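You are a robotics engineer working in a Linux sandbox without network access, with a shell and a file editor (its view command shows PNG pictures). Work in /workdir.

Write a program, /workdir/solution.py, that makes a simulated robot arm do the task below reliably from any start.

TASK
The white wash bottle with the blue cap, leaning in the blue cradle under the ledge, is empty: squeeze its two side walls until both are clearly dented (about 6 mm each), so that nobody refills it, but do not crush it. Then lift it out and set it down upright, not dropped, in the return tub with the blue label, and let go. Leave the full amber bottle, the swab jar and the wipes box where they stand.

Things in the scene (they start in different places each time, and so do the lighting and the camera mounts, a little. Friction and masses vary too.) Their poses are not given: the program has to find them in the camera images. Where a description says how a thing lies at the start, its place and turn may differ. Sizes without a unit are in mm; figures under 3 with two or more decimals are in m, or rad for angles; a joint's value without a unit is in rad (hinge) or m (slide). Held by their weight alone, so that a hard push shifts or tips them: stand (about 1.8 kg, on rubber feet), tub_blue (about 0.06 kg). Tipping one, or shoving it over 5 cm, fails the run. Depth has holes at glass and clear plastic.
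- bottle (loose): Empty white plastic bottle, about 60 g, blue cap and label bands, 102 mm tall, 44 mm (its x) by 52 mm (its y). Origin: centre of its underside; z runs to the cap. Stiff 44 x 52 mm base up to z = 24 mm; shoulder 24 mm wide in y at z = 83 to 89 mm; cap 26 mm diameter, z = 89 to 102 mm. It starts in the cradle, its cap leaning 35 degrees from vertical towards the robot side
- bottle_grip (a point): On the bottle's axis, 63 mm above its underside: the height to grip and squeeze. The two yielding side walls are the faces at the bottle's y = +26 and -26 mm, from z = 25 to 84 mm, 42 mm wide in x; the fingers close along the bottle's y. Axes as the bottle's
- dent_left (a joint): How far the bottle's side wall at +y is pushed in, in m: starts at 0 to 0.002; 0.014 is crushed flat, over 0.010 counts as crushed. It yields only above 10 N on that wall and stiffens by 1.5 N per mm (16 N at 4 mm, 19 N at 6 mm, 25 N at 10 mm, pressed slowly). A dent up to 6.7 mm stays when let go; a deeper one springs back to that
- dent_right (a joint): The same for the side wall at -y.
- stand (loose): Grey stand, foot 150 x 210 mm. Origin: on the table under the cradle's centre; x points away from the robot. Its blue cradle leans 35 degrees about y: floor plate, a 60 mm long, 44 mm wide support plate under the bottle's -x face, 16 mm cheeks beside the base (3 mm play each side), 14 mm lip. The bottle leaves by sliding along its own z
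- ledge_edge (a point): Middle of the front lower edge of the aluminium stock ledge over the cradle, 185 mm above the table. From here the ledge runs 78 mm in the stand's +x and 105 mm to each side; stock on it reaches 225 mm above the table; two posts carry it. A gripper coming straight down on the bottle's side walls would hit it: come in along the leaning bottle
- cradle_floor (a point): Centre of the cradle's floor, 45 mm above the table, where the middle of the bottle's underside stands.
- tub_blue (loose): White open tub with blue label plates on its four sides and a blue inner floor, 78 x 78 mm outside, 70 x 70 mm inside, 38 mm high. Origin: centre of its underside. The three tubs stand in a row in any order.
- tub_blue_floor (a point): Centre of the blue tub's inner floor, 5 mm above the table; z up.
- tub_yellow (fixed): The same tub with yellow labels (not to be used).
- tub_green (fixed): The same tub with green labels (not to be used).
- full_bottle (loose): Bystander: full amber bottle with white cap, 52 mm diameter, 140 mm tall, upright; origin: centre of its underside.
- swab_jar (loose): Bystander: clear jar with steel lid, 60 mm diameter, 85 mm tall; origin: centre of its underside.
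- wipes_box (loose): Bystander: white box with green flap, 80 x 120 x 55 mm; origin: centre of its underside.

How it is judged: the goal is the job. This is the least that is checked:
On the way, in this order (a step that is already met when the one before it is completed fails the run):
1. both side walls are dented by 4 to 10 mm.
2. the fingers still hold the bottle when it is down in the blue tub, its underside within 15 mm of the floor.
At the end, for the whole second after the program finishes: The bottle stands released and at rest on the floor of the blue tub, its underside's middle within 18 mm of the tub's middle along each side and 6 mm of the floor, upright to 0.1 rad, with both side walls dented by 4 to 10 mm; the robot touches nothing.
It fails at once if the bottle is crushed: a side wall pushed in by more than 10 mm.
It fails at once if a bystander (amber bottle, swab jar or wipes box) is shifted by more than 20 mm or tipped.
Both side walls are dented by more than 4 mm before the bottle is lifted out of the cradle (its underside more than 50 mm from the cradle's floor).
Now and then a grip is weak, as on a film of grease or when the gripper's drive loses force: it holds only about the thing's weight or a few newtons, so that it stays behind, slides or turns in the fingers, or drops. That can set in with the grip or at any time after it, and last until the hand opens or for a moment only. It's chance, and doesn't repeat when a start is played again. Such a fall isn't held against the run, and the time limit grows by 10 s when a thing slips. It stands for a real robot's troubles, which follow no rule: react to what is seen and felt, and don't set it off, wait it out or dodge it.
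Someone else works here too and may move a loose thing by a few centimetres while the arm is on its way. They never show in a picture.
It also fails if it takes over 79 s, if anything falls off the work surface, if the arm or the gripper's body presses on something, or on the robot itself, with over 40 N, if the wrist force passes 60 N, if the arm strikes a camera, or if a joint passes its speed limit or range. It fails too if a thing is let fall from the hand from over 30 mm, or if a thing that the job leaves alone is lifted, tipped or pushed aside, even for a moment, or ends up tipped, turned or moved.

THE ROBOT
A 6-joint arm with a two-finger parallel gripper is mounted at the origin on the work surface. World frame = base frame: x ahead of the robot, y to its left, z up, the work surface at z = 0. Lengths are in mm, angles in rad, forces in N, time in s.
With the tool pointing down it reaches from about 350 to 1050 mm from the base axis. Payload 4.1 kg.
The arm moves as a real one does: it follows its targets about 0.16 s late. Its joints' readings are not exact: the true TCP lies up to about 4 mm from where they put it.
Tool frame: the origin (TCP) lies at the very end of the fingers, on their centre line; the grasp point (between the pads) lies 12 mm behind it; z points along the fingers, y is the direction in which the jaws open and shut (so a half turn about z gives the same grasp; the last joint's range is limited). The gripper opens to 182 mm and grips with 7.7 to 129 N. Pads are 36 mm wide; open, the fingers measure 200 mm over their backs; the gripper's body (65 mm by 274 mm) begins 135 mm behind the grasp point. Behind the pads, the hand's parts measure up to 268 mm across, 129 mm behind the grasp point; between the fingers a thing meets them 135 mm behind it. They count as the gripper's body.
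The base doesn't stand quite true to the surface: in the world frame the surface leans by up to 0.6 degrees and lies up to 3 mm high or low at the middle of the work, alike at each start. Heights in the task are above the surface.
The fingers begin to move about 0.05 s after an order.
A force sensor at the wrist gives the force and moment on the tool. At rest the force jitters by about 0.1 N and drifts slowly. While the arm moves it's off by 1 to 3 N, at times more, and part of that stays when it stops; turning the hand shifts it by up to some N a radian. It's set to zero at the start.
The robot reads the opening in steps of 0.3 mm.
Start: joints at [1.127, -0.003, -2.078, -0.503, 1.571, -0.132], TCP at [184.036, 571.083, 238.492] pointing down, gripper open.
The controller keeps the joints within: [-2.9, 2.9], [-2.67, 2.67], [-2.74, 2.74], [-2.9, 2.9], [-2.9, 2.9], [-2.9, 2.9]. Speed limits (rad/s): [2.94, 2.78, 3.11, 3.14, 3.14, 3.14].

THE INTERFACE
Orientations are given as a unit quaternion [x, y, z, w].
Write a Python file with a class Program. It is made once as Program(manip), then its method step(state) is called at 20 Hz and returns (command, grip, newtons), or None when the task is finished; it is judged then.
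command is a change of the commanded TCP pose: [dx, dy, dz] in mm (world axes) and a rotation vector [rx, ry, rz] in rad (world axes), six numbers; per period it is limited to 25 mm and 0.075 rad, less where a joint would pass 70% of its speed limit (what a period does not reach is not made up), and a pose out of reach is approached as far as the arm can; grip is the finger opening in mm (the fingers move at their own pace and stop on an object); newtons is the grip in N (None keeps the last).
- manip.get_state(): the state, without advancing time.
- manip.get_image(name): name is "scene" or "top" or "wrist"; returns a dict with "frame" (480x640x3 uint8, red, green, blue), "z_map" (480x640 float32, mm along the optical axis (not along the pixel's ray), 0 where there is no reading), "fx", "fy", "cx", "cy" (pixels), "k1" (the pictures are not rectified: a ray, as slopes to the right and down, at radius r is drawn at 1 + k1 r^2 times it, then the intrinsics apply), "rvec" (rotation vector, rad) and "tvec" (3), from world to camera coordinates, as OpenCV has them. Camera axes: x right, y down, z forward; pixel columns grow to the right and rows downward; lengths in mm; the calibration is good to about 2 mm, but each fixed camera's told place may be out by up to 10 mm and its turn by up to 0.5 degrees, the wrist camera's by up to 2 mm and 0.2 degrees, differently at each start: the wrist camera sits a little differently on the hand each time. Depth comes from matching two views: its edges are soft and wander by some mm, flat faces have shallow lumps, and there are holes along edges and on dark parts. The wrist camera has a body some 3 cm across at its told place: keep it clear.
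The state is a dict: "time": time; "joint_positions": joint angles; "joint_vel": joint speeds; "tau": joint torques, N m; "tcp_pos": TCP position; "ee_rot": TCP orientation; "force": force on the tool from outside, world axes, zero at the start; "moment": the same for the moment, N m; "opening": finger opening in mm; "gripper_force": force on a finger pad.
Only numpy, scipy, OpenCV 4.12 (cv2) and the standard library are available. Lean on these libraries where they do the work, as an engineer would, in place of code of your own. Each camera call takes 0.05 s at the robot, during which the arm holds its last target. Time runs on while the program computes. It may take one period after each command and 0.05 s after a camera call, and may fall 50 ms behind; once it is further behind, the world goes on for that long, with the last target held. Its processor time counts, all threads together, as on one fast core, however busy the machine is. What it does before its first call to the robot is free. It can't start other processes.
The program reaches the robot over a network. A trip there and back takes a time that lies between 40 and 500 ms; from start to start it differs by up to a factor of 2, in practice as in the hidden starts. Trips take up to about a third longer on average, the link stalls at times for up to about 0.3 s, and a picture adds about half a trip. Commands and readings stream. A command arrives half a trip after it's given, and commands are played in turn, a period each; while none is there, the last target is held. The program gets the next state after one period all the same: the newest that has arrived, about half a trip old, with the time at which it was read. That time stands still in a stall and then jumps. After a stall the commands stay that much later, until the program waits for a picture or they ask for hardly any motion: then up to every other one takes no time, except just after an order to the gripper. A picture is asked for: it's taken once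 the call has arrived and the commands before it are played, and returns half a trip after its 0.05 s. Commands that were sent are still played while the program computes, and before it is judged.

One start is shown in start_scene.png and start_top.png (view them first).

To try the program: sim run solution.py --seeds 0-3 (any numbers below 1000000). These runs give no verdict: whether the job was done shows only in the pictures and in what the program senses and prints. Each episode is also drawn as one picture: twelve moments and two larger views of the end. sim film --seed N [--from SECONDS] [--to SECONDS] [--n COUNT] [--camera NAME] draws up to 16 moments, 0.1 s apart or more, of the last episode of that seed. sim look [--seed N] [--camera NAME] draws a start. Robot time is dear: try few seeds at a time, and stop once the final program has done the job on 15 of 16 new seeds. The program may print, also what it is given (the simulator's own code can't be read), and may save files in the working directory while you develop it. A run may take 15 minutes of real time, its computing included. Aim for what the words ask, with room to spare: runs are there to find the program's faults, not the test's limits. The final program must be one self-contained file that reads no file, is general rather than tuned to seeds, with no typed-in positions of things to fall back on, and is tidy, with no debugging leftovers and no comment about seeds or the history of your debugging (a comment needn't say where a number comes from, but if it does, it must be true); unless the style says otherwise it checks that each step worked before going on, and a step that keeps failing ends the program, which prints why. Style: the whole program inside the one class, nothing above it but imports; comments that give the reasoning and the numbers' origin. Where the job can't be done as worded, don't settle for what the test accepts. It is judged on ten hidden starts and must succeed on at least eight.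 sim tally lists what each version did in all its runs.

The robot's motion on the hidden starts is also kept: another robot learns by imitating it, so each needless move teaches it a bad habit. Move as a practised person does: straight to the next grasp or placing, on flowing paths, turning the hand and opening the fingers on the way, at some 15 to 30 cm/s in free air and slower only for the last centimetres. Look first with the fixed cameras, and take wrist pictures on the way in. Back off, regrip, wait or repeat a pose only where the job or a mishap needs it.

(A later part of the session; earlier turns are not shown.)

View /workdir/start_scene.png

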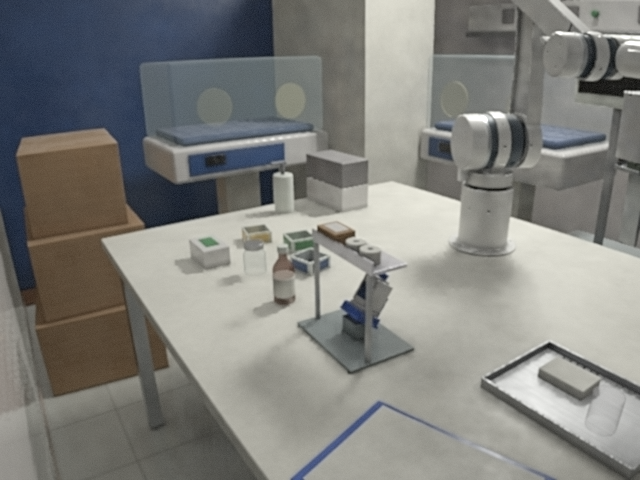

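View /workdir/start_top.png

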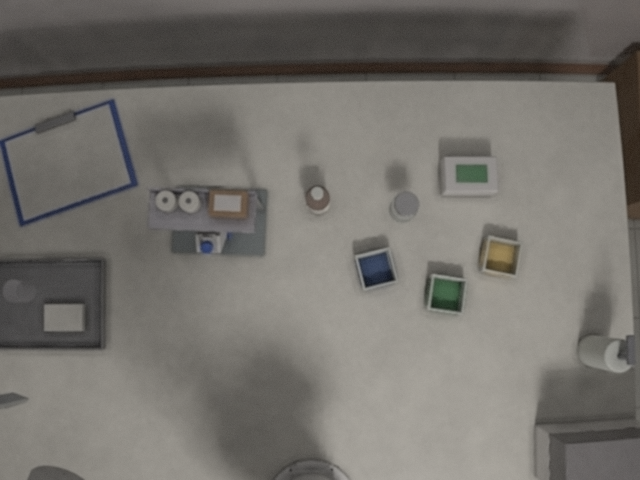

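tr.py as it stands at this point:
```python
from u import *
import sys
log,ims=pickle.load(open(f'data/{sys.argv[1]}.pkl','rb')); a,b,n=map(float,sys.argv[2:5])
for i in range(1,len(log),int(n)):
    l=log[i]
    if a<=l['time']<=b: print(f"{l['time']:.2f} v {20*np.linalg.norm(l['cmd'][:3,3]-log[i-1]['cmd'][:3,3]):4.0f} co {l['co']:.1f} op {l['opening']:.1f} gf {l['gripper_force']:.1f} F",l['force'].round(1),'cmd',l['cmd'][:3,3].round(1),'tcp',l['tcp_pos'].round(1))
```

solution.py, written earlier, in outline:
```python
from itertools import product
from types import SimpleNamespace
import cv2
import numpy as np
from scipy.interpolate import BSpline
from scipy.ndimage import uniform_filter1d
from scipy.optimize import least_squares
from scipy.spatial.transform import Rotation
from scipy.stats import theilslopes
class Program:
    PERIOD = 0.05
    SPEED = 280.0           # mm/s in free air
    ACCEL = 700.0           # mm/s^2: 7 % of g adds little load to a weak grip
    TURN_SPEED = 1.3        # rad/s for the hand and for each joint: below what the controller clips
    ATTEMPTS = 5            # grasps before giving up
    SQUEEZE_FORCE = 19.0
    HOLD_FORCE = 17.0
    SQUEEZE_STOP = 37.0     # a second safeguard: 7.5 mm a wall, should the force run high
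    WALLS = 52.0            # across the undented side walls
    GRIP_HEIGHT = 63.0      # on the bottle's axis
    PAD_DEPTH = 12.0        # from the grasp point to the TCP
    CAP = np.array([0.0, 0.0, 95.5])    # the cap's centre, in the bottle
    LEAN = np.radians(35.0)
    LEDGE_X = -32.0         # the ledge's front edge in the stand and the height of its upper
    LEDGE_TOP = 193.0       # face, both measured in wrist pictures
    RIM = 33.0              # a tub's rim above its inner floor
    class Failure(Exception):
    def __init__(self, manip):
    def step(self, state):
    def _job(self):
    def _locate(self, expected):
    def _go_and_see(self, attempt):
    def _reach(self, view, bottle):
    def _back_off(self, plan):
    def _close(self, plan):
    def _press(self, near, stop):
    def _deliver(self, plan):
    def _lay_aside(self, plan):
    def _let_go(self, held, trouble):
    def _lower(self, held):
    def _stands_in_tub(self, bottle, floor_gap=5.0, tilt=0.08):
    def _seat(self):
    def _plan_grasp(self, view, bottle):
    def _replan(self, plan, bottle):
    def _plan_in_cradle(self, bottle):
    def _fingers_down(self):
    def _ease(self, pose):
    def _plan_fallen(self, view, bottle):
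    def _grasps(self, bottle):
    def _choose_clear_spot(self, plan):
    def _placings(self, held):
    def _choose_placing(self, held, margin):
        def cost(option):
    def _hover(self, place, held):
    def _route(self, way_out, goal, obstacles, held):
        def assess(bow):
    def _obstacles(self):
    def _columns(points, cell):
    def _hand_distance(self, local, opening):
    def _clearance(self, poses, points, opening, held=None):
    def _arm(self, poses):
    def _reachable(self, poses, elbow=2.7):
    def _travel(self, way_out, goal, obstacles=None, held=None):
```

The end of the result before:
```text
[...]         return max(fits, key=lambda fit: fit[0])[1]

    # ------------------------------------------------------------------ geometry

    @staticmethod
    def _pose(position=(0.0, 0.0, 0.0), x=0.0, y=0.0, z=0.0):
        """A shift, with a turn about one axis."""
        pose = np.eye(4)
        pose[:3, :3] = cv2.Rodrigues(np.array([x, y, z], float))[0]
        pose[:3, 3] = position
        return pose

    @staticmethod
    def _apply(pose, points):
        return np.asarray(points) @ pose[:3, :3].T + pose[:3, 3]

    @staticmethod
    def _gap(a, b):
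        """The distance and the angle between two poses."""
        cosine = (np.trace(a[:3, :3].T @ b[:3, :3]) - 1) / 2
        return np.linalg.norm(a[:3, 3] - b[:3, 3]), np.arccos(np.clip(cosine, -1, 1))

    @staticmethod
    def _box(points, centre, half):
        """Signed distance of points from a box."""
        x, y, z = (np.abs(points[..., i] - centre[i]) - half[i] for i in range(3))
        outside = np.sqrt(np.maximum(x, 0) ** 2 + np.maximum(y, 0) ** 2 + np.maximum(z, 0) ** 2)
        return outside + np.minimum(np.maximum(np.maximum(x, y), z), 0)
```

```bash
cd /workdir && sed -n 305,378p solution.py; python3 tr.py r409684 10.0 13.3 1; cat wrap.py
```

```bash
cd /workdir && sim film --seed 1002 --from 10.6 --to 13.6 --n 12 --camera wrist
```

```text
            if trouble == "lost":
                return trouble, held
            if trouble == "bump" and abs(self.target[2, 3] - place[2, 3]) < 4.0:
                return None, held
            # No touch where one was due. A weak grip passes no force on, so look.
            yield from self._settle()
            view = self._look("wrist")
            seen = self._find_held(view, held)
            if seen is None:
                return "lost", held
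            held = seen
            bottle = view.tcp @ held
            if self._stands_in_tub(bottle, floor_gap=2.5, tilt=0.12):
                return None, held
            if trouble == "bump" or bottle[2, 2] < np.cos(0.12):
                break
            place, heights = self._choose_placing(held, 15.0), []
        return "blocked", held

    def _stands_in_tub(self, bottle, floor_gap=5.0, tilt=0.08):
        x, y, z = np.linalg.solve(self.tub, bottle)[:3, 3]
        return max(abs(x), abs(y)) < 16 and z < floor_gap and bottle[2, 2] > np.cos(tilt)

    # ------------------------------------------------------------------ planning

    def _seat(self):
        """The pose of a bottle that sits in the cradle."""
        return self.stand @ self._pose([0, 0, 45.0], y=-self.LEAN)

    def _plan_grasp(self, view, bottle):
        seat = self._seat()
        if bottle[:3, 0] @ seat[:3, 0] < 0:
            bottle = bottle @ self._pose(z=np.pi)       # it is the same after a half turn
        shift, turn = self._gap(seat, bottle)
        plan = self._plan_in_cradle(bottle) if shift < 35 and turn < 0.45 else None
        if plan is None and not self.dented:
            raise self.Failure("the bottle cannot be gripped in its cradle to dent it")
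        return plan or self._plan_fallen(view, bottle)

    def _replan(self, plan, bottle):
        """The same grasp, moved to a newer sighting of the bottle."""
        move = bottle @ np.linalg.inv(plan.bottle)
        return SimpleNamespace(**{**vars(plan), "bottle": bottle,
                                  "entry": [move @ p for p in plan.entry],
                                  "exit": [move @ p for p in plan.exit]})

    def _plan_in_cradle(self, bottle):
        """Come in along the bottle and draw it out the same way.

        A hand that leans like the bottle folds the elbow to its limit when the stand is
        near, so the hand is held more upright by as little as the arm needs. None if
        no angle both reaches and clears the ledge.
        """
        if self._gap(self._seat(), bottle)[1] < 0.1:
            # Seated: the long ledge gives a truer angle than the small bottle does.
            point = [0, 0, self.GRIP_HEIGHT]
            shift = self._apply(bottle, point) - self._apply(self._seat(), point)
            bottle = self._pose(shift) @ self._seat()
        # Once past the 16 mm cheeks, the bottle lifts off the support plate and straightens
        # up as it rises: (off the plate, along the axis, degrees straightened).
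        way_out = [(0.5, 14, 0), (4, 28, 0), (7, 50, 3), (3, 76, 11), (-15, 105, 25)]
        ledge = self._apply(self.stand, [(self.LEDGE_X, y, 185.0) for y in range(-100, 101, 5)])
        for degrees in range(0, 56, 2):
            # Up to 10 degrees, moving out keeps the pads' lower corners off the support plate.
            # Beyond, the fingers near the ledge: they grip higher, above the plate, and move in.
            upright, excess = np.radians(degrees), np.clip(degrees - 10, 0, 22)
            offset = 1.5 + self.PAD_DEPTH * np.sin(np.radians(min(degrees, 10))) - 0.45 * excess
            height = self.GRIP_HEIGHT + min(0.8 * excess, 14.0)
            grip = self._pose([offset, 0, height], y=upright) @ self._fingers_down()
            # From 84 mm back, the fingertips are 33 mm short of the cap.
            entry = [self._ease(bottle @ self._pose([0, 0, back]) @ grip)
                     for back in (84.0, 72.0, 50.0, 25.0)] + [bottle @ grip]
            leave = [bottle @ self._pose([x, 0, z], y=np.radians(a)) @ grip for x, z, a in way_out]
            poses = np.array(entry + leave)
10.03 v  280 co 36.2 op 39.2 gf 17.0 F [-4.3 -1.4 -0.9] cmd [ 361.1 -226.4  162.8] tcp [ 394.8 -121.8  168.4]
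10.08 v  280 co 36.2 op 39.2 gf 17.0 F [-4.6 -1.1 -2.3] cmd [ 356.6 -239.3  159.8] tcp [ 388.6 -136.6  167.6]
10.14 v  272 co 36.2 op 39.2 gf 17.0 F [-4.8 -0.5 -0.4] cmd [ 352.4 -251.7  156.2] tcp [ 383.7 -152.1  168.4]
10.19 v  253 co 36.2 op 39.2 gf 17.0 F [-4.3 -2.3  0.2] cmd [ 348.5 -263.   152. ] tcp [ 379.7 -165.6  169. ]
10.23 v  223 co 36.2 op 39.2 gf 17.0 F [-4.2 -2.6 -0.3] cmd [ 345.2 -272.7  147.7] tcp [ 376.3 -176.8  168.9]
10.28 v  187 co 36.2 op 39.2 gf 17.0 F [-4.  -1.1 -1.2] cmd [ 342.4 -280.6  143.5] tcp [ 371.9 -189.9  168. ]
10.33 v  153 co 36.2 op 39.2 gf 17.0 F [-4.8 -1.9  0.2] cmd [ 340.3 -286.9  139.8] tcp [ 366.8 -202.2  165.7]
10.38 v  108 co 36.2 op 39.2 gf 17.0 F [-5.3 -1.  -1. ] cmd [ 338.8 -291.2  136.9] tcp [ 362.4 -212.1  163.1]
10.43 v   74 co 36.2 op 39.2 gf 17.0 F [-5.1 -2.  -0.5] cmd [ 337.8 -294.1  134.8] tcp [ 357.5 -226.5  159.8]
10.48 v   48 co 36.2 op 39.2 gf 17.0 F [-4.2 -1.9 -0.3] cmd [ 337.2 -295.9  133.4] tcp [ 353.7 -238.5  156.6]
10.53 v   31 co 36.2 op 39.2 gf 17.0 F [-4.  -1.7  0.1] cmd [ 336.7 -297.1  132.5] tcp [ 350.7 -247.8  153.5]
10.59 v   14 co 36.2 op 39.2 gf 17.0 F [-4.  -2.  -0.8] cmd [ 336.6 -297.7  132.1] tcp [ 346.4 -260.7  148. ]
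10.64 v    8 co 36.2 op 39.2 gf 17.0 F [-4.3 -2.5 -1.2] cmd [ 336.9 -297.5  132.1] tcp [ 343.6 -268.6  143.7]
11.04 v   24 co 36.2 op 39.2 gf 17.0 F [-3.5 -1.9 -0.8] cmd [ 338.  -297.1  131.8] tcp [ 337.2 -295.   133. ]
11.11 v   54 co 36.2 op 39.2 gf 17.0 F [-3.9 -1.8 -0.5] cmd [ 340.5 -296.2  131.2] tcp [ 337.2 -295.8  133.2]
11.14 v   88 co 36.2 op 39.2 gf 17.0 F [-3.7 -1.6 -0.5] cmd [ 344.4 -294.6  130.2] tcp [ 337.2 -296.1  133.3]
11.18 v  127 co 36.2 op 39.2 gf 17.0 F [-3.7 -2.  -0.4] cmd [ 350.2 -292.4  128.7] tcp [ 337.1 -296.3  133.3]
11.25 v  148 co 36.2 op 39.2 gf 17.0 F [-3.6 -1.9 -0.6] cmd [ 356.8 -289.8  126.4] tcp [ 337.1 -296.6  133.2]
11.30 v  139 co 36.2 op 39.2 gf 17.0 F [-3.5 -2.  -0.6] cmd [ 362.7 -287.5  123.7] tcp [ 337.1 -296.8  133.1]
11.34 v  108 co 36.2 op 39.2 gf 17.0 F [-3.7 -1.9 -0.4] cmd [ 366.9 -285.8  120.7] tcp [ 337.3 -297.   133.1]
11.38 v   84 co 36.2 op 39.2 gf 17.0 F [-4.  -1.7 -0.1] cmd [ 369.2 -284.9  117.3] tcp [ 337.5 -297.3  133. ]
11.42 v   86 co 36.2 op 39.2 gf 17.0 F [-3.7 -1.8  0.4] cmd [ 369.7 -284.7  113.1] tcp [ 338.  -297.9  132.8]
11.51 v  101 co 36.2 op 39.2 gf 17.0 F [-5.5 -1.8  0.6] cmd [ 369.7 -284.7  108. ] tcp [ 342.1 -298.4  131.6]
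11.54 v  108 co 36.2 op 39.2 gf 17.0 F [-5.5 -2.1  0.3] cmd [ 369.7 -284.7  102.6] tcp [ 344.9 -297.8  130.8]
11.60 v  101 co 36.2 op 39.2 gf 17.0 F [-4.1 -2.8  0.3] cmd [ 369.7 -284.7   97.5] tcp [ 350.7 -296.2  128.6]
11.66 v   90 co 36.2 op 39.2 gf 17.0 F [-3.7 -2.3 -1.1] cmd [ 369.7 -284.7   93. ] tcp [ 356.3 -294.2  125.6]
11.69 v   80 co 36.2 op 39.2 gf 17.0 F [-3.7 -1.1 -1.1] cmd [ 369.7 -284.7   89. ] tcp [ 358.9 -293.2  123.5]
11.75 v   72 co 36.2 op 39.2 gf 17.0 F [-4.1 -0.7 -1.1] cmd [ 369.7 -284.7   85.4] tcp [ 362.9 -292.6  120.2]
11.80 v   64 co 36.2 op 39.2 gf 17.0 F [-4.6 -1.5 -0.7] cmd [ 369.7 -284.7   82.2] tcp [ 365.8 -293.5  117.6]
11.85 v   57 co 36.2 op 39.2 gf 17.0 F [-3.4 -1.8  0.6] cmd [ 369.7 -284.7   79.3] tcp [ 368.4 -295.2  115.1]
11.88 v   51 co 36.2 op 39.2 gf 17.0 F [-3.7 -2.9 -0. ] cmd [ 369.7 -284.7   76.8] tcp [ 369.6 -296.   112.8]
11.93 v   45 co 36.2 op 39.2 gf 17.0 F [-3.6 -3.  -0.4] cmd [ 369.7 -284.7   74.5] tcp [ 370.2 -296.5  108.2]
11.98 v   40 co 36.2 op 39.2 gf 17.0 F [-3.3 -2.1  0. ] cmd [ 369.7 -284.7   72.5] tcp [ 370.  -296.3  103.1]
12.03 v   36 co 36.2 op 39.2 gf 17.0 F [-3.2 -2.4 -0.3] cmd [ 369.7 -284.7   70.7] tcp [ 369.7 -296.    99. ]
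12.09 v  255 co 36.2 op 39.2 gf 17.3 F [-3.4 -0.4 15.7] cmd [ 369.8 -290.3   82.1] tcp [ 369.8 -295.9   93.6]
12.14 v  255 co 36.2 op 39.7 gf 17.4 F [-8.2 -2.5 21.7] cmd [ 369.8 -295.9   93.6] tcp [ 370.9 -297.2   91.4]
12.19 v    0 co 36.2 op 39.7 gf 17.9 F [-6.9 -5.1 24.1] cmd [ 369.8 -295.9   93.6] tcp [ 371.8 -298.3   89.4]
12.24 v    0 co 36.2 op 38.9 gf 16.0 F [-4.8 -2.9 -0.6] cmd [ 369.8 -295.9   93.6] tcp [ 371.8 -297.9   86.3]
12.30 v    0 co 36.2 op 38.9 gf 16.9 F [-3.5 -3.6 -0.8] cmd [ 369.8 -295.9   93.6] tcp [ 370.3 -296.3   81.7]
12.34 v    0 co 36.2 op 38.9 gf 16.6 F [-3.6 -3.6 -1.9] cmd [ 369.8 -295.9   93.6] tcp [ 369.4 -294.9   78.8]
12.40 v    0 co 36.2 op 38.9 gf 16.6 F [-1.4 -4.6  0. ] cmd [ 369.8 -295.9   93.6] tcp [ 368.7 -293.7   77.9]
12.45 v    0 co 36.2 op 38.9 gf 16.6 F [-3.8 -1.4 -2.2] cmd [ 369.8 -295.9   93.6] tcp [ 367.2 -291.9   79.3]
12.49 v    0 co 36.2 op 38.9 gf 16.6 F [-4.4 -0.7 -1.8] cmd [ 369.8 -295.9   93.6] tcp [ 366.7 -291.4   82.3]
12.56 v    0 co 36.2 op 38.9 gf 16.6 F [-4.2 -1.6  0.1] cmd [ 369.8 -295.9   93.6] tcp [ 368.1 -292.9   88.5]
12.60 v    0 co 36.2 op 38.9 gf 16.6 F [-3.7 -2.2  0.7] cmd [ 369.8 -295.9   93.6] tcp [ 369.2 -294.2   91.6]
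12.66 v    0 co 36.2 op 38.9 gf 16.6 F [-3.7 -2.5  0.4] cmd [ 369.8 -295.9   93.6] tcp [ 370.1 -295.2   93.8]
12.69 v    0 co 36.2 op 38.9 gf 16.6 F [-3.7 -2.1  0.1] cmd [ 369.8 -295.9   93.6] tcp [ 370.2 -295.3   94.2]
12.74 v    0 co 36.2 op 38.9 gf 16.6 F [-3.9 -2.  -0.7] cmd [ 369.8 -295.9   93.6] tcp [ 370.1 -295.3   94.1]
12.79 v    0 co 36.2 op 38.9 gf 16.6 F [-3.9 -1.9 -0.3] cmd [ 369.8 -295.9   93.6] tcp [ 370.  -295.1   93.9]
12.85 v    6 co 36.2 op 38.9 gf 16.6 F [-4.  -1.9 -0.7] cmd [ 369.8 -295.9   93.9] tcp [ 369.9 -295.    93.8]
13.23 v   16 co 36.2 op 38.9 gf 16.6 F [-3.7 -1.9 -0.5] cmd [ 369.8 -295.9   94.7] tcp [ 370.1 -295.2   94. ]
13.28 v   30 co 36.2 op 38.9 gf 16.6 F [-3.7 -1.9 -0.4] cmd [ 369.8 -295.9   96.2] tcp [ 370.1 -295.2   94. ]

import pickle, os, time, traceback, warnings
warnings.filterwarnings('ignore')
np.set_printoptions(precision=1,suppress=True,linewidth=200)
Base=Program
def desc(T): return None if T is None else np.r_[T[:3,3],Rotation.from_matrix(T[:3,:3]).as_euler('ZYX',degrees=True)]
class Rec:
    def __init__(s,m,p): s.m=m; s.p=p
    def get_state(s): return s.m.get_state()
    def get_image(s,c):
        im=s.m.get_image(c); s.p.ims.append((c,im,s.m.get_state())); return im
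class Program(Base):
    def __init__(s,m):
        s.ims=[]; s.log=[]; s.name='r%06d'%(int(time.time()*1000+os.getpid())%1000000); print('LOG',s.name); s.t0=None; s.inj=0
        super().__init__(Rec(m,s))
    def say(s,*a): print('%.1f'%s.state['time'],*a)
    def step(s,st):
        try: r=super().step(st)
        except Exception: print(traceback.format_exc()); r=None
        if r is None:
            s.say('end'); pickle.dump((s.log,s.ims),open(f'/workdir/data/{s.name}.pkl','wb')); return None
        r=s.inject(r,st)
        s.log.append(dict(st,cmd=s.target,co=r[1],cf=r[2])); return r
    def inject(s,r,st):
        if INJECT=='stall':
            if s.inj==0 and r[1]<50: s.inj=1
            if s.inj==1 and r[1]>60: s.inj=2
            return (r[0],51.0,r[2]) if s.inj==1 else r
        if INJECT and s.t0 is not None:
            s.inj+=1
            if INJECT[0]<=s.inj<INJECT[0]+INJECT[1]: return r[0],INJECT[2],r[2]
        return r
    def _survey(s): super()._survey(); s.say('top',desc(s.stand)[:4],desc(s.tub)[:4])
    def _update_stand(s,v): super()._update_stand(v); s.say('stand',desc(s.stand)[:4])
    def _update_tub(s,v): r=super()._update_tub(v); s.say('tub',r,desc(s.tub)[:4]); return r
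    def _best_fit(s,v,g,st,tries,doubt):
        sc,b=super()._best_fit(v,g,st,tries,doubt)
        s.say('fit',len(g),desc(b),None if b is None else ('%.2f'%sc,s._cap_top(v,b) is not None),'inhand',None if b is None else desc(np.linalg.solve(v.tcp,b))); return sc,b
    def _press(s,a,b):
        f=s.state['force'].copy(); p=s.target[:3,3].copy(); r=yield from super()._press(a,b)
        s.say('press',r,'%.1f %.1f'%(s.state['opening'],s.state['gripper_force']),(s.state['force']-f)@s.target[:3,:3],(s.target[:3,3]-p)@s.target[:3,:3]); return r
    def _deliver(s,p):
        if s.t0 is None: s.t0=1
        return (yield from super()._deliver(p))
    def _plan_fallen(s,v,b):
        pickle.dump((s.log,s.ims),open(f'/workdir/data/{s.name}.pkl','wb'))
        p=super()._plan_fallen(v,b); s.say('fallen',desc(np.linalg.solve(p.bottle,p.entry[-1])),'tilt %.0f'%np.degrees(np.arccos(-p.entry[-1][2,2])),p.placeable,p.width,p.opening); return p
    def _lower(s,h):
        r=yield from super()._lower(h); s.say('lower',r[0],desc(np.linalg.solve(s.tub,s._tcp()@r[1]))); return r
    def _trouble(s):
        f=s.state['force']-s.watch[0]; r=yield from super()._trouble()
        if r: s.say('trouble',r,f)
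        return r
```

```text
picture: /workdir/pics/part_3_1002.png
```

View /workdir/pics/part_3_1002.png

```bash
cd /workdir && cat u.py; cat > jt.py <<'E'
from u import *
import sys
from solution import Program
P=Program(None)
np.set_printoptions(precision=1,suppress=True,linewidth=200)
log,ims=pickle.load(open(f'data/{sys.argv[1]}.pkl','rb')); a,b=map(float,sys.argv[2:4])
for l in log:
    if a<=l['time']<=b:
        q=P._arm(l['cmd'][None])[0][0]
        print('%.2f'%l['time'],'cmd',(q*1000).round(0),'err',((np.array(l['joint_positions'])-q)*1000).round(1),'tau',np.array(l['tau']).round(1))
E
python3 jt.py r409684 10.4 16.9; ls -t data | head -40
```

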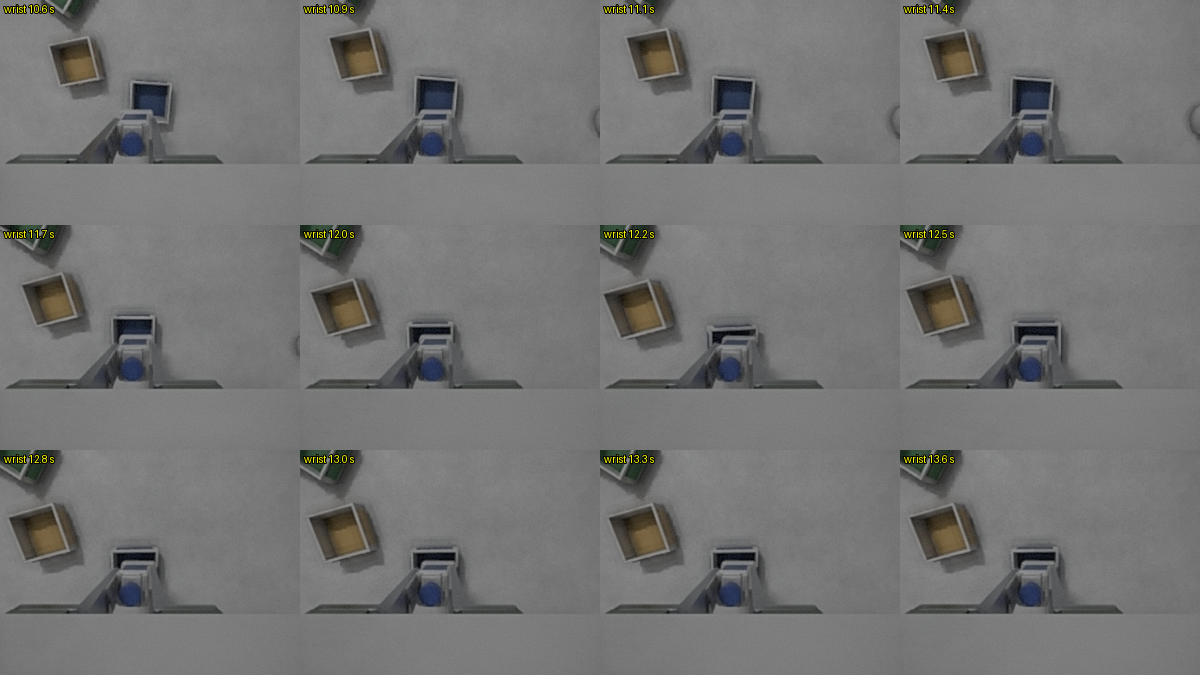

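```text
import pickle,cv2,numpy as np
from scipy.spatial.transform import Rotation as R
np.set_printoptions(precision=2,suppress=True,linewidth=160)
def rays(im):
    v,u=np.mgrid[:480,:640]
    d=np.dstack([(u-im['cx'])/im['fx'],(v-im['cy'])/im['fy']]); r=d.copy()
    for _ in range(8): r=d/(1+im['k1']*(r**2).sum(2,keepdims=True))
    return np.dstack([r,np.ones((480,640))])
def cloud(im):
    Rc=cv2.Rodrigues(im['rvec'])[0]
    P=(rays(im)*im['z_map'][...,None]-im['tvec'])@Rc
    P[im['z_map']==0]=np.nan
    return P
def dep(z,a,b):
    v=cv2.applyColorMap(np.clip((np.nan_to_num(z)-a)/(b-a)*255,0,255).astype(np.uint8),cv2.COLORMAP_TURBO); v[~np.isfinite(z)|(z==0)]=0; return v
10.43 cmd [ -895.  -189. -2547.  -792.  1574.  -889.] err [ 135.5 -151.4  -29.5  104.7    7.2  167.1] tau [-41.   42.8  46.  -13.3   0.9  -1.4]
10.48 cmd [ -899.  -182. -2547.  -797.  1573.  -893.] err [ 112.1 -136.4  -24.8   97.8    7.5  137.8] tau [-36.   36.3  44.2 -13.1   0.4  -1.3]
10.53 cmd [ -901.  -178. -2547.  -801.  1573.  -896.] err [  93.8 -121.8  -21.2   89.7    7.7  115.1] tau [-31.5  27.7  43.1 -13.   -0.   -1.3]
10.59 cmd [ -902.  -177. -2547.  -802.  1573.  -898.] err [ 66.6 -93.8 -16.6  71.6   7.8  81.1] tau [-26.5  13.   42.3 -12.8  -0.7  -1.3]
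10.64 cmd [ -901.  -176. -2547.  -803.  1573.  -896.] err [ 48.7 -73.7 -14.1  57.8   7.7  58.1] tau [-23.1   0.4  42.1 -12.7  -1.1  -1.2]
11.04 cmd [ -899.  -174. -2546.  -805.  1574.  -891.] err [-0.  -9.2 -2.8  6.5  2.1 -4.2] tau [-28.7   5.1  42.5 -12.4  -2.1  -1.2]
11.11 cmd [ -894.  -169. -2545.  -810.  1574.  -881.] err [ -5.9 -13.3  -3.2  10.1   0.9 -15.6] tau [-29.5   8.2  42.8 -12.4  -2.1  -1.1]
11.14 cmd [ -886.  -161. -2544.  -817.  1576.  -863.] err [-14.4 -21.   -4.6  17.5  -0.7 -33.3] tau [-29.7   8.8  42.8 -12.4  -2.1  -1.1]
11.18 cmd [ -874.  -149. -2542.  -829.  1578.  -838.] err [-26.4 -32.7  -6.6  29.   -2.8 -58.5] tau [-29.8   8.8  42.9 -12.4  -2.   -1.2]
11.25 cmd [ -861.  -134. -2539.  -844.  1580.  -810.] err [-40.1 -47.1  -8.6  43.6  -5.2 -87.1] tau [-28.9   9.6  43.1 -12.4  -2.1  -1.1]
11.30 cmd [ -849.  -118. -2538.  -861.  1582.  -784.] err [ -52.1  -62.3   -9.9   59.7   -7.1 -112.9] tau [-24.3  12.4  43.4 -12.5  -2.   -0.7]
11.34 cmd [ -840.  -104. -2538.  -877.  1583.  -766.] err [ -60.4  -75.9   -9.6   74.8   -8.4 -131. ] tau [-11.7  17.4  43.8 -12.7  -2.    0.6]
11.38 cmd [ -836.   -90. -2540.  -893.  1584.  -756.] err [ -64.9  -87.9   -7.4   89.4   -9.1 -140. ] tau [  5.2  22.4  44.2 -12.8  -1.8   1.8]
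11.42 cmd [ -835.   -77. -2544.  -911.  1584.  -754.] err [ -66.   -99.2   -2.7  104.6   -9.3 -135. ] tau [ 36.7  29.1  44.6 -13.   -1.6   1.5]
11.51 cmd [ -835.   -61. -2549.  -932.  1584.  -754.] err [ -59.5 -103.     5.   112.8   -9.3 -105.9] tau [ 51.9  37.7  44.  -13.2  -0.5   1.5]
11.54 cmd [ -835.   -43. -2555.  -955.  1584.  -754.] err [ -53.8 -113.4   11.7  128.4   -9.3  -91.9] tau [ 47.8  36.5  43.1 -13.1  -0.    1.5]
11.60 cmd [ -835.   -27. -2559.  -976.  1584.  -754.] err [ -41.7 -115.3   18.6  134.9   -9.3  -65.5] tau [ 37.6  27.3  41.1 -13.    0.7   1.3]
11.66 cmd [ -835.   -12. -2564.  -995.  1584.  -754.] err [ -29.5 -113.7   24.2  137.3   -9.3  -41.5] tau [ 27.4  16.   38.4 -13.    1.4   1.2]
11.69 cmd [ -835.     2. -2567. -1013.  1584.  -754.] err [ -23.6 -117.7   27.9  144.4   -9.3  -30.5] tau [ 22.9  13.   36.  -13.1   1.7   1.1]
11.75 cmd [ -835.    15. -2570. -1028.  1584.  -754.] err [ -16.2 -113.3   30.9  141.    -9.2  -17.1] tau [ 20.7  14.8  22.6 -13.6   2.    1.1]
11.80 cmd [ -835.    26. -2573. -1042.  1584.  -754.] err [ -12.6 -110.1   33.6  136.6   -9.3  -10.6] tau [ 22.8  19.9   7.6 -13.6   2.1   1.1]
11.85 cmd [ -835.    36. -2575. -1055.  1584.  -754.] err [ -10.8 -105.    35.6  128.8   -9.3   -6.9] tau [ 25.7  20.3  -3.6 -12.9   2.2   1.1]
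11.88 cmd [ -835.    45. -2577. -1066.  1584.  -754.] err [ -10.3 -103.6   36.3  126.    -9.3   -5.3] tau [ 27.3  17.3  -4.  -12.7   2.2   1.2]
11.93 cmd [ -835.    54. -2579. -1076.  1584.  -754.] err [ -9.9 -95.7  34.5 115.6  -9.3  -4. ] tau [ 28.7  10.9  -1.  -12.9   2.2   1.2]
11.98 cmd [ -835.    61. -2580. -1085.  1584.  -754.] err [ -9.8 -87.4  31.4 105.3  -9.3  -3.2] tau [ 29.5   4.9   2.2 -13.    2.3   1.2]
12.03 cmd [ -835.    68. -2581. -1093.  1584.  -754.] err [ -9.8 -81.5  29.1  98.2  -9.3  -2.9] tau [ 29.6   1.6   3.6 -13.1   2.3   1.2]
12.09 cmd [ -840.    35. -2570. -1054.  1579.  -755.] err [ -4.9 -30.7  12.5  37.1  -4.5  -1.3] tau [ 29.5   0.6   2.3 -10.7   1.9   1.2]
12.14 cmd [ -845.     4. -2557. -1017.  1575.  -757.] err [ -0.1  11.7  -2.  -18.1  -0.2   0. ] tau [29.5  7.3 -5.1 -7.3  2.2  1.2]
12.19 cmd [ -845.     4. -2557. -1017.  1575.  -757.] err [ -0.1  22.1  -3.3 -32.9  -0.3  -0. ] tau [29.5 10.4 -8.8 -6.2  2.1  1.3]
12.24 cmd [ -845.     4. -2557. -1017.  1575.  -757.] err [ -0.1  31.9  -5.1 -43.2   0.3  -0. ] tau [ 29.5   6.1  -5.  -12.7   1.9   1.3]
12.30 cmd [ -845.     4. -2557. -1017.  1575.  -757.] err [ -0.   42.6  -8.9 -52.2   0.4   0. ] tau [ 35.8  -0.8  -1.1 -13.2   2.5   1.4]
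12.34 cmd [ -845.     4. -2557. -1017.  1575.  -757.] err [ -0.1  48.9 -11.8 -58.1   1.2   0.7] tau [ 35.3 -57.7   7.  -10.2   2.2   1.1]
12.40 cmd [ -845.     4. -2557. -1017.  1575.  -757.] err [ -0.1  48.7 -13.1 -56.4   2.1   1.1] tau [  22.6 -139.2   25.     3.2    1.7    1.1]
12.45 cmd [ -845.     4. -2557. -1017.  1575.  -757.] err [ -0.   38.3 -13.2 -41.2   2.1   1.1] tau [ 12.1 -88.   43.7  -1.3   0.9   0.7]
12.49 cmd [ -845.     4. -2557. -1017.  1575.  -757.] err [ -0.   26.1 -12.4 -28.2   2.1   1.1] tau [ 12.3 -43.   45.3  -1.8   0.5   0.6]
12.56 cmd [ -845.     4. -2557. -1017.  1575.  -757.] err [ -0.    9.6  -8.9 -15.3   2.1   1.1] tau [ 14.5 -11.2  39.3  -0.9   0.1   0.5]
12.60 cmd [ -845.     4. -2557. -1017.  1575.  -757.] err [ -0.    3.2  -6.4 -10.7   2.1   1.1] tau [ 15.7 -12.1  36.3  -0.6  -0.    0.4]
12.66 cmd [ -845.     4. -2557. -1017.  1575.  -757.] err [-0.  -1.1 -3.9 -6.5  2.1  1.1] tau [ 16.9 -23.7  35.5  -0.6  -0.2   0.3]
12.69 cmd [ -845.     4. -2557. -1017.  1575.  -757.] err [-0.  -1.9 -3.  -4.8  2.1  1.1] tau [ 17.5 -31.1  36.2  -0.8  -0.3   0.2]
12.74 cmd [ -845.     4. -2557. -1017.  1575.  -757.] err [-0.  -2.  -2.4 -3.   2.1  1.1] tau [ 18.1 -36.2  37.8  -1.   -0.5   0.2]
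12.79 cmd [ -845.     4. -2557. -1017.  1575.  -757.] err [-0.  -2.  -2.2 -1.8  2.   1.1] tau [ 18.7 -36.3  38.9  -1.   -0.6   0.1]
12.85 cmd [ -845.     3. -2557. -1016.  1575.  -757.] err [-0.  -0.9 -2.3 -2.3  2.1  1.1] tau [ 19.3 -36.7  39.4  -0.9  -0.7   0. ]
13.23 cmd [ -845.     1. -2556. -1012.  1575.  -757.] err [-0.   1.8 -1.9 -4.3  2.1  1.1] tau [ 22.4 -42.9  39.   -0.9  -1.6  -0.3]
13.28 cmd [ -845.    -5. -2555. -1006.  1575.  -757.] err [ -0.    7.   -3.2 -10.7   2.    1.1] tau [ 22.9 -43.8  39.   -1.   -1.5  -0.4]
13.33 cmd [ -845.   -11. -2553.  -998.  1575.  -757.] err [  0.   13.5  -4.8 -18.9   2.    1.2] tau [ 23.2 -44.7  39.1  -1.   -1.8  -0.5]
13.37 cmd [ -845.   -19. -2551.  -988.  1575.  -757.] err [  0.2  21.2  -6.7 -28.5   2.    1.3] tau [ 23.6 -45.3  39.   -0.9  -1.8  -0.5]
13.43 cmd [ -845.   -27. -2549.  -978.  1575.  -757.] err [  0.3  29.5  -8.8 -38.8   1.8   1.5] tau [ 24.  -50.1  39.3  -0.8  -1.9  -0.6]
13.48 cmd [ -845.   -36. -2547.  -966.  1575.  -757.] err [  0.6  38.1 -10.9 -49.2   1.7   1.8] tau [ 24.4 -53.4  40.   -0.7  -1.9  -0.7]
13.52 cmd [ -846.   -47. -2544.  -954.  1576.  -758.] err [  1.   47.3 -13.1 -60.3   1.4   2.3] tau [ 24.6 -56.4  40.5  -0.6  -2.1  -0.7]
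13.59 cmd [ -846.   -58. -2542.  -940.  1576.  -758.] err [  1.7  54.  -14.4 -67.7   1.1   3. ] tau [ 24.9 -60.8  41.2  -0.6  -2.2  -0.8]
13.63 cmd [ -847.   -70. -2540.  -925.  1577.  -760.] err [  2.8  62.5 -15.8 -77.6   0.5   4.2] tau [ 24.9 -60.4  41.3  -0.5  -2.3  -0.9]
13.68 cmd [ -849.   -85. -2538.  -908.  1578.  -762.] err [  4.5  70.6 -16.1 -86.6  -0.6   6.1] tau [ 24.4 -58.5  41.3  -0.5  -2.4  -1. ]
13.73 cmd [ -852.  -101. -2537.  -891.  1579.  -765.] err [  7.6  78.8 -14.7 -94.3  -2.2   9.5] tau [ 23.6 -52.3  40.8  -0.7  -2.5  -1.1]
13.78 cmd [ -857.  -117. -2540.  -876.  1582.  -770.] err [ 12.7  87.  -10.1 -99.6  -5.1  15. ] tau [ 22.4 -49.4  40.5  -0.4  -2.5  -1.3]
13.83 cmd [ -864.  -134. -2545.  -865.  1586.  -778.] err [  19.8   95.2   -2.2 -101.4   -9.    22.8] tau [ 19.9 -54.1  41.   -0.2  -2.4  -1.5]
13.88 cmd [ -873.  -153. -2552.  -850.  1590.  -787.] err [  28.   105.2    6.1 -104.   -13.4   30.3] tau [ 15.6 -58.4  41.5  -0.2  -2.4  -1.1]
13.93 cmd [ -881.  -175. -2557.  -833.  1595.  -797.] err [  37.   116.6   14.2 -108.1  -18.1   39.2] tau [  8.3 -61.9  41.6  -0.2  -2.2  -1.2]
13.97 cmd [ -891.  -198. -2563.  -814.  1600.  -807.] err [  46.4  131.9   21.4 -117.2  -22.9   48.6] tau [  0.5 -63.4  41.   -0.2  -2.   -1.2]
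14.02 cmd [ -899.  -216. -2569.  -801.  1604.  -816.] err [  54.9  136.9   29.3 -115.6  -27.2   55.9] tau [-15.4 -62.2  38.9  -0.3  -1.4  -1.3]
14.09 cmd [ -906.  -226. -2575.  -796.  1607.  -823.] err [ 60.8 123.7  36.2 -97.3 -30.3  57.5] tau [-43.5 -57.4  30.8  -0.6  -0.   -1.3]
14.13 cmd [ -909.  -228. -2580.  -798.  1609.  -827.] err [ 62.3 112.7  41.  -83.6 -32.   56.9] tau [-44.5 -58.7  18.7  -0.5   1.   -1.3]
14.18 cmd [ -911.  -228. -2583.  -800.  1610.  -829.] err [ 60.   98.5  43.5 -69.5 -32.8  53.1] tau [-43.2 -62.5   5.   -0.3   2.2  -1.3]
14.22 cmd [ -911.  -228. -2583.  -801.  1610.  -829.] err [ 53.8  79.8  43.4 -53.9 -30.9  45.6] tau [-41.  -64.7  -3.6   0.3   2.3  -1.3]
14.27 cmd [ -911.  -227. -2583.  -802.  1610.  -829.] err [ 46.9  61.7  40.4 -39.7 -27.3  37.7] tau [-38.8 -57.7  -2.6   0.1   2.1  -1.3]
14.68 cmd [ -910.  -222. -2581.  -804.  1610.  -827.] err [ 1.6 -9.8  0.2  5.2 -2.6 -1.3] tau [-28.5  -9.4   8.1  -1.2   2.3  -1.2]
14.73 cmd [ -907.  -213. -2578.  -810.  1611.  -823.] err [ -2.2 -19.2  -3.8  10.9  -2.7  -5.6] tau [-29.   -7.2   6.9  -1.2   2.2  -1.2]
14.78 cmd [ -902.  -198. -2572.  -820.  1613.  -817.] err [ -7.6 -34.6  -9.9  20.4  -3.5 -12.1] tau [-29.4  -5.4   6.4  -1.3   2.3  -1.2]
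14.83 cmd [ -895.  -175. -2564.  -833.  1615.  -808.] err [-14.6 -56.8 -18.4  34.1  -5.1 -21.2] tau [-29.5  -2.9   6.4  -1.5   2.2  -1.2]
14.88 cmd [ -888.  -149. -2554.  -850.  1617.  -797.] err [-22.5 -83.6 -28.3  50.9  -7.1 -31.7] tau [-29.    3.6   6.9  -1.8   2.2  -1.2]
14.92 cmd [ -881.  -122. -2545.  -868.  1619.  -787.] err [ -29.5 -110.2  -36.9   68.7   -9.   -41.3] tau [-27.3  18.2   8.   -2.9   2.2  -1. ]
14.97 cmd [ -876.  -100. -2540.  -885.  1621.  -781.] err [ -34.5 -131.5  -42.2   85.5  -10.2  -48.3] tau [-18.3  34.9  13.8  -6.    2.2  -0.4]
15.03 cmd [ -873.   -82. -2539.  -901.  1622.  -777.] err [ -37.1 -144.1  -43.3  101.8  -10.3  -52. ] tau [  3.1  52.6  28.7 -13.6   2.2   1.2]
15.07 cmd [ -872.   -67. -2542.  -919.  1622.  -776.] err [ -37.8 -149.9  -40.   115.1   -9.5  -49.4] tau [ 33.   64.4  49.8 -13.6   2.3   1.5]
15.13 cmd [ -872.   -51. -2547.  -941.  1622.  -776.] err [ -36.3 -147.6  -32.   123.4   -8.2  -40.5] tau [ 43.9  61.6  55.9 -13.4   2.4   1.2]
15.18 cmd [ -872.   -34. -2553.  -963.  1622.  -776.] err [ -32.2 -144.1  -20.3  133.    -6.4  -32.7] tau [ 39.   41.5  49.8 -13.1   2.3   1.3]
15.23 cmd [ -872.   -17. -2557.  -985.  1622.  -776.] err [ -26.8 -137.3   -7.6  140.1   -4.4  -24.6] tau [ 33.8  20.9  42.6 -13.1   2.2   1.3]
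15.28 cmd [ -872.    -2. -2561. -1004.  1622.  -776.] err [ -21.5 -129.3    3.7  144.3   -2.7  -17.4] tau [ 29.5   6.2  36.8 -13.    2.2   1.2]
15.33 cmd [ -872.    12. -2565. -1022.  1622.  -776.] err [ -17.  -121.6   12.1  145.7   -1.3  -11.8] tau [ 26.3  -2.1  32.5 -13.    2.2   1.1]
15.38 cmd [ -872.    25. -2568. -1037.  1622.  -776.] err [ -14.3 -118.1   16.7  147.1   -0.5   -8.6] tau [ 25.5  -0.5  31.3 -13.2   2.1   1.2]
15.43 cmd [ -872.    36. -2571. -1051.  1622.  -776.] err [ -12.  -109.1   19.3  139.7    0.    -5.9] tau [ 26.4   8.9  18.8 -13.8   2.2   1.2]
15.48 cmd [ -872.    47. -2573. -1064.  1622.  -776.] err [ -11.1 -102.7   21.5  131.9    0.3   -4.7] tau [ 27.7  12.9   4.1 -13.4   2.2   1.1]
15.53 cmd [ -872.    56. -2575. -1075.  1622.  -776.] err [-10.8 -95.5  23.1 122.    0.4  -4. ] tau [ 28.9  11.3  -4.2 -12.7   2.2   1.2]
15.57 cmd [ -872.    64. -2576. -1085.  1622.  -776.] err [-10.7 -90.3  22.9 115.    0.4  -3.7] tau [ 29.5   8.   -3.2 -12.7   2.2   1.2]
15.63 cmd [ -872.    72. -2578. -1094.  1622.  -776.] err [-10.6 -79.8  20.2 101.9   0.5  -3.4] tau [ 29.8   3.2   0.7 -12.9   2.2   1.2]
15.67 cmd [ -872.    78. -2579. -1102.  1622.  -776.] err [-10.6 -76.8  18.8  98.2   0.5  -3.3] tau [ 29.8   1.2   2.2 -13.1   2.2   1.2]
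15.72 cmd [ -872.    84. -2580. -1109.  1622.  -776.] err [-10.6 -67.1  15.6  86.4   0.5  -3.2] tau [ 29.7  -0.6   3.1 -13.    2.2   1.2]
15.77 cmd [ -872.    90. -2581. -1115.  1622.  -776.] err [-10.6 -62.4  14.   80.3   0.5  -3. ] tau [ 35.6  -1.7   2.3 -13.3   2.3   1.2]
15.83 cmd [ -872.    94. -2582. -1121.  1622.  -776.] err [ -9.8 -52.8  11.2  66.7   0.5  -2.1] tau [ 34.6  -2.1   1.4 -12.8   2.3   1.2]
15.88 cmd [ -872.    99. -2583. -1126.  1622.  -776.] err [ -8.2 -47.7   9.5  59.    0.5  -1.6] tau [ 32.1  -1.7   1.3 -12.8   2.3   1.2]
15.93 cmd [ -872.   103. -2583. -1130.  1622.  -776.] err [ -6.6 -44.4   8.4  54.1   0.5  -1.3] tau [ 30.7  -1.5   1.3 -12.8   2.4   1.2]
15.97 cmd [ -872.   106. -2584. -1134.  1622.  -776.] err [ -4.9 -40.2   7.   47.9   0.5  -0.9] tau [ 29.8  -1.1   1.2 -12.7   2.4   1.2]
16.03 cmd [ -872.   109. -2584. -1138.  1622.  -776.] err [ -3.1 -35.3   5.6  41.1   0.5  -0.6] tau [ 29.2  -0.9   1.  -12.7   2.4   1.1]
16.08 cmd [ -872.   112. -2585. -1141.  1622.  -776.] err [ -2.  -31.9   4.7  36.5   0.5  -0.4] tau [ 29.1  -0.9   0.8 -12.7   2.4   1.2]
16.13 cmd [ -872.   114. -2585. -1143.  1622.  -776.] err [ -1.1 -28.7   3.9  32.1   0.5  -0.2] tau [ 29.1  -0.8   0.6 -12.6   2.5   1.1]
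16.18 cmd [ -872.   116. -2585. -1145.  1622.  -776.] err [ -0.6 -26.2   3.3  28.9   0.5  -0.1] tau [ 29.3  -0.9   0.4 -12.6   2.4   1.2]
16.23 cmd [ -872.   117. -2585. -1147.  1622.  -776.] err [ -0.1 -22.1   2.5  23.8   0.5  -0. ] tau [ 29.4  -0.8   0.2 -12.6   2.5   1.2]
16.28 cmd [ -872.   117. -2586. -1147.  1622.  -776.] err [  0.1 -18.9   1.9  19.8   0.5   0.1] tau [ 29.5  -0.8   0.1 -12.6   2.6   1.2]
16.33 cmd [ -872.   118. -2586. -1148.  1622.  -776.] err [  0.3 -15.6   1.3  15.8   0.5   0.2] tau [ 29.6  -0.9  -0.  -12.6   2.6   1.2]
16.38 cmd [ -872.   118. -2586. -1148.  1622.  -776.] err [  0.4 -12.4   0.7  12.1   0.5   0.2] tau [ 29.7  -1.4  -0.1 -12.5   2.5   1.2]
16.43 cmd [ -872.   118. -2586. -1148.  1622.  -776.] err [ 0.4 -9.7  0.3  8.8  0.5  0.3] tau [ 29.7  -2.2  -0.1 -12.5   2.6   1.2]
16.48 cmd [ -872.   118. -2586. -1148.  1622.  -776.] err [ 0.4 -7.7 -0.1  6.6  0.5  0.3] tau [ 29.7  -2.8  -0.1 -12.6   2.6   1.2]
16.53 cmd [ -872.   118. -2586. -1148.  1622.  -776.] err [ 0.4 -5.6 -0.4  4.2  0.5  0.3] tau [ 29.7  -3.3  -0.1 -12.5   2.7   1.2]
16.58 cmd [ -872.   118. -2586. -1148.  1622.  -776.] err [ 0.4 -4.3 -0.6  2.5  0.6  0.4] tau [ 29.7  -3.1  -0.5 -12.    2.7   1.2]
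16.64 cmd [ -872.   118. -2586. -1148.  1622.  -776.] err [ 0.4 -3.5 -0.7  1.3  1.2  0.4] tau [ 29.6  -1.8  -1.  -12.    2.3   1.2]
r409684.pkl
r293872.pkl
r279877.pkl
r254896.pkl
r240581.pkl
r017650.pkl
r002996.pkl
r986786.pkl
r963965.pkl
r538854.pkl
r538840.pkl
r538790.pkl
r505628.pkl
r489985.pkl
r411476.pkl
r396168.pkl
r382644.pkl
r367839.pkl
r307800.pkl
r294540.pkl
r279419.pkl
r264996.pkl
r242415.pkl
r942122.pkl
r942177.pkl
r903446.pkl
r903428.pkl
r870905.pkl
r832696.pkl
r764872.pkl
r736515.pkl
r706151.pkl
r583799.pkl
r554140.pkl
r535610.pkl
r425175.pkl
r424065.pkl
r424904.pkl
r414912.pkl
r410137.pkl
```

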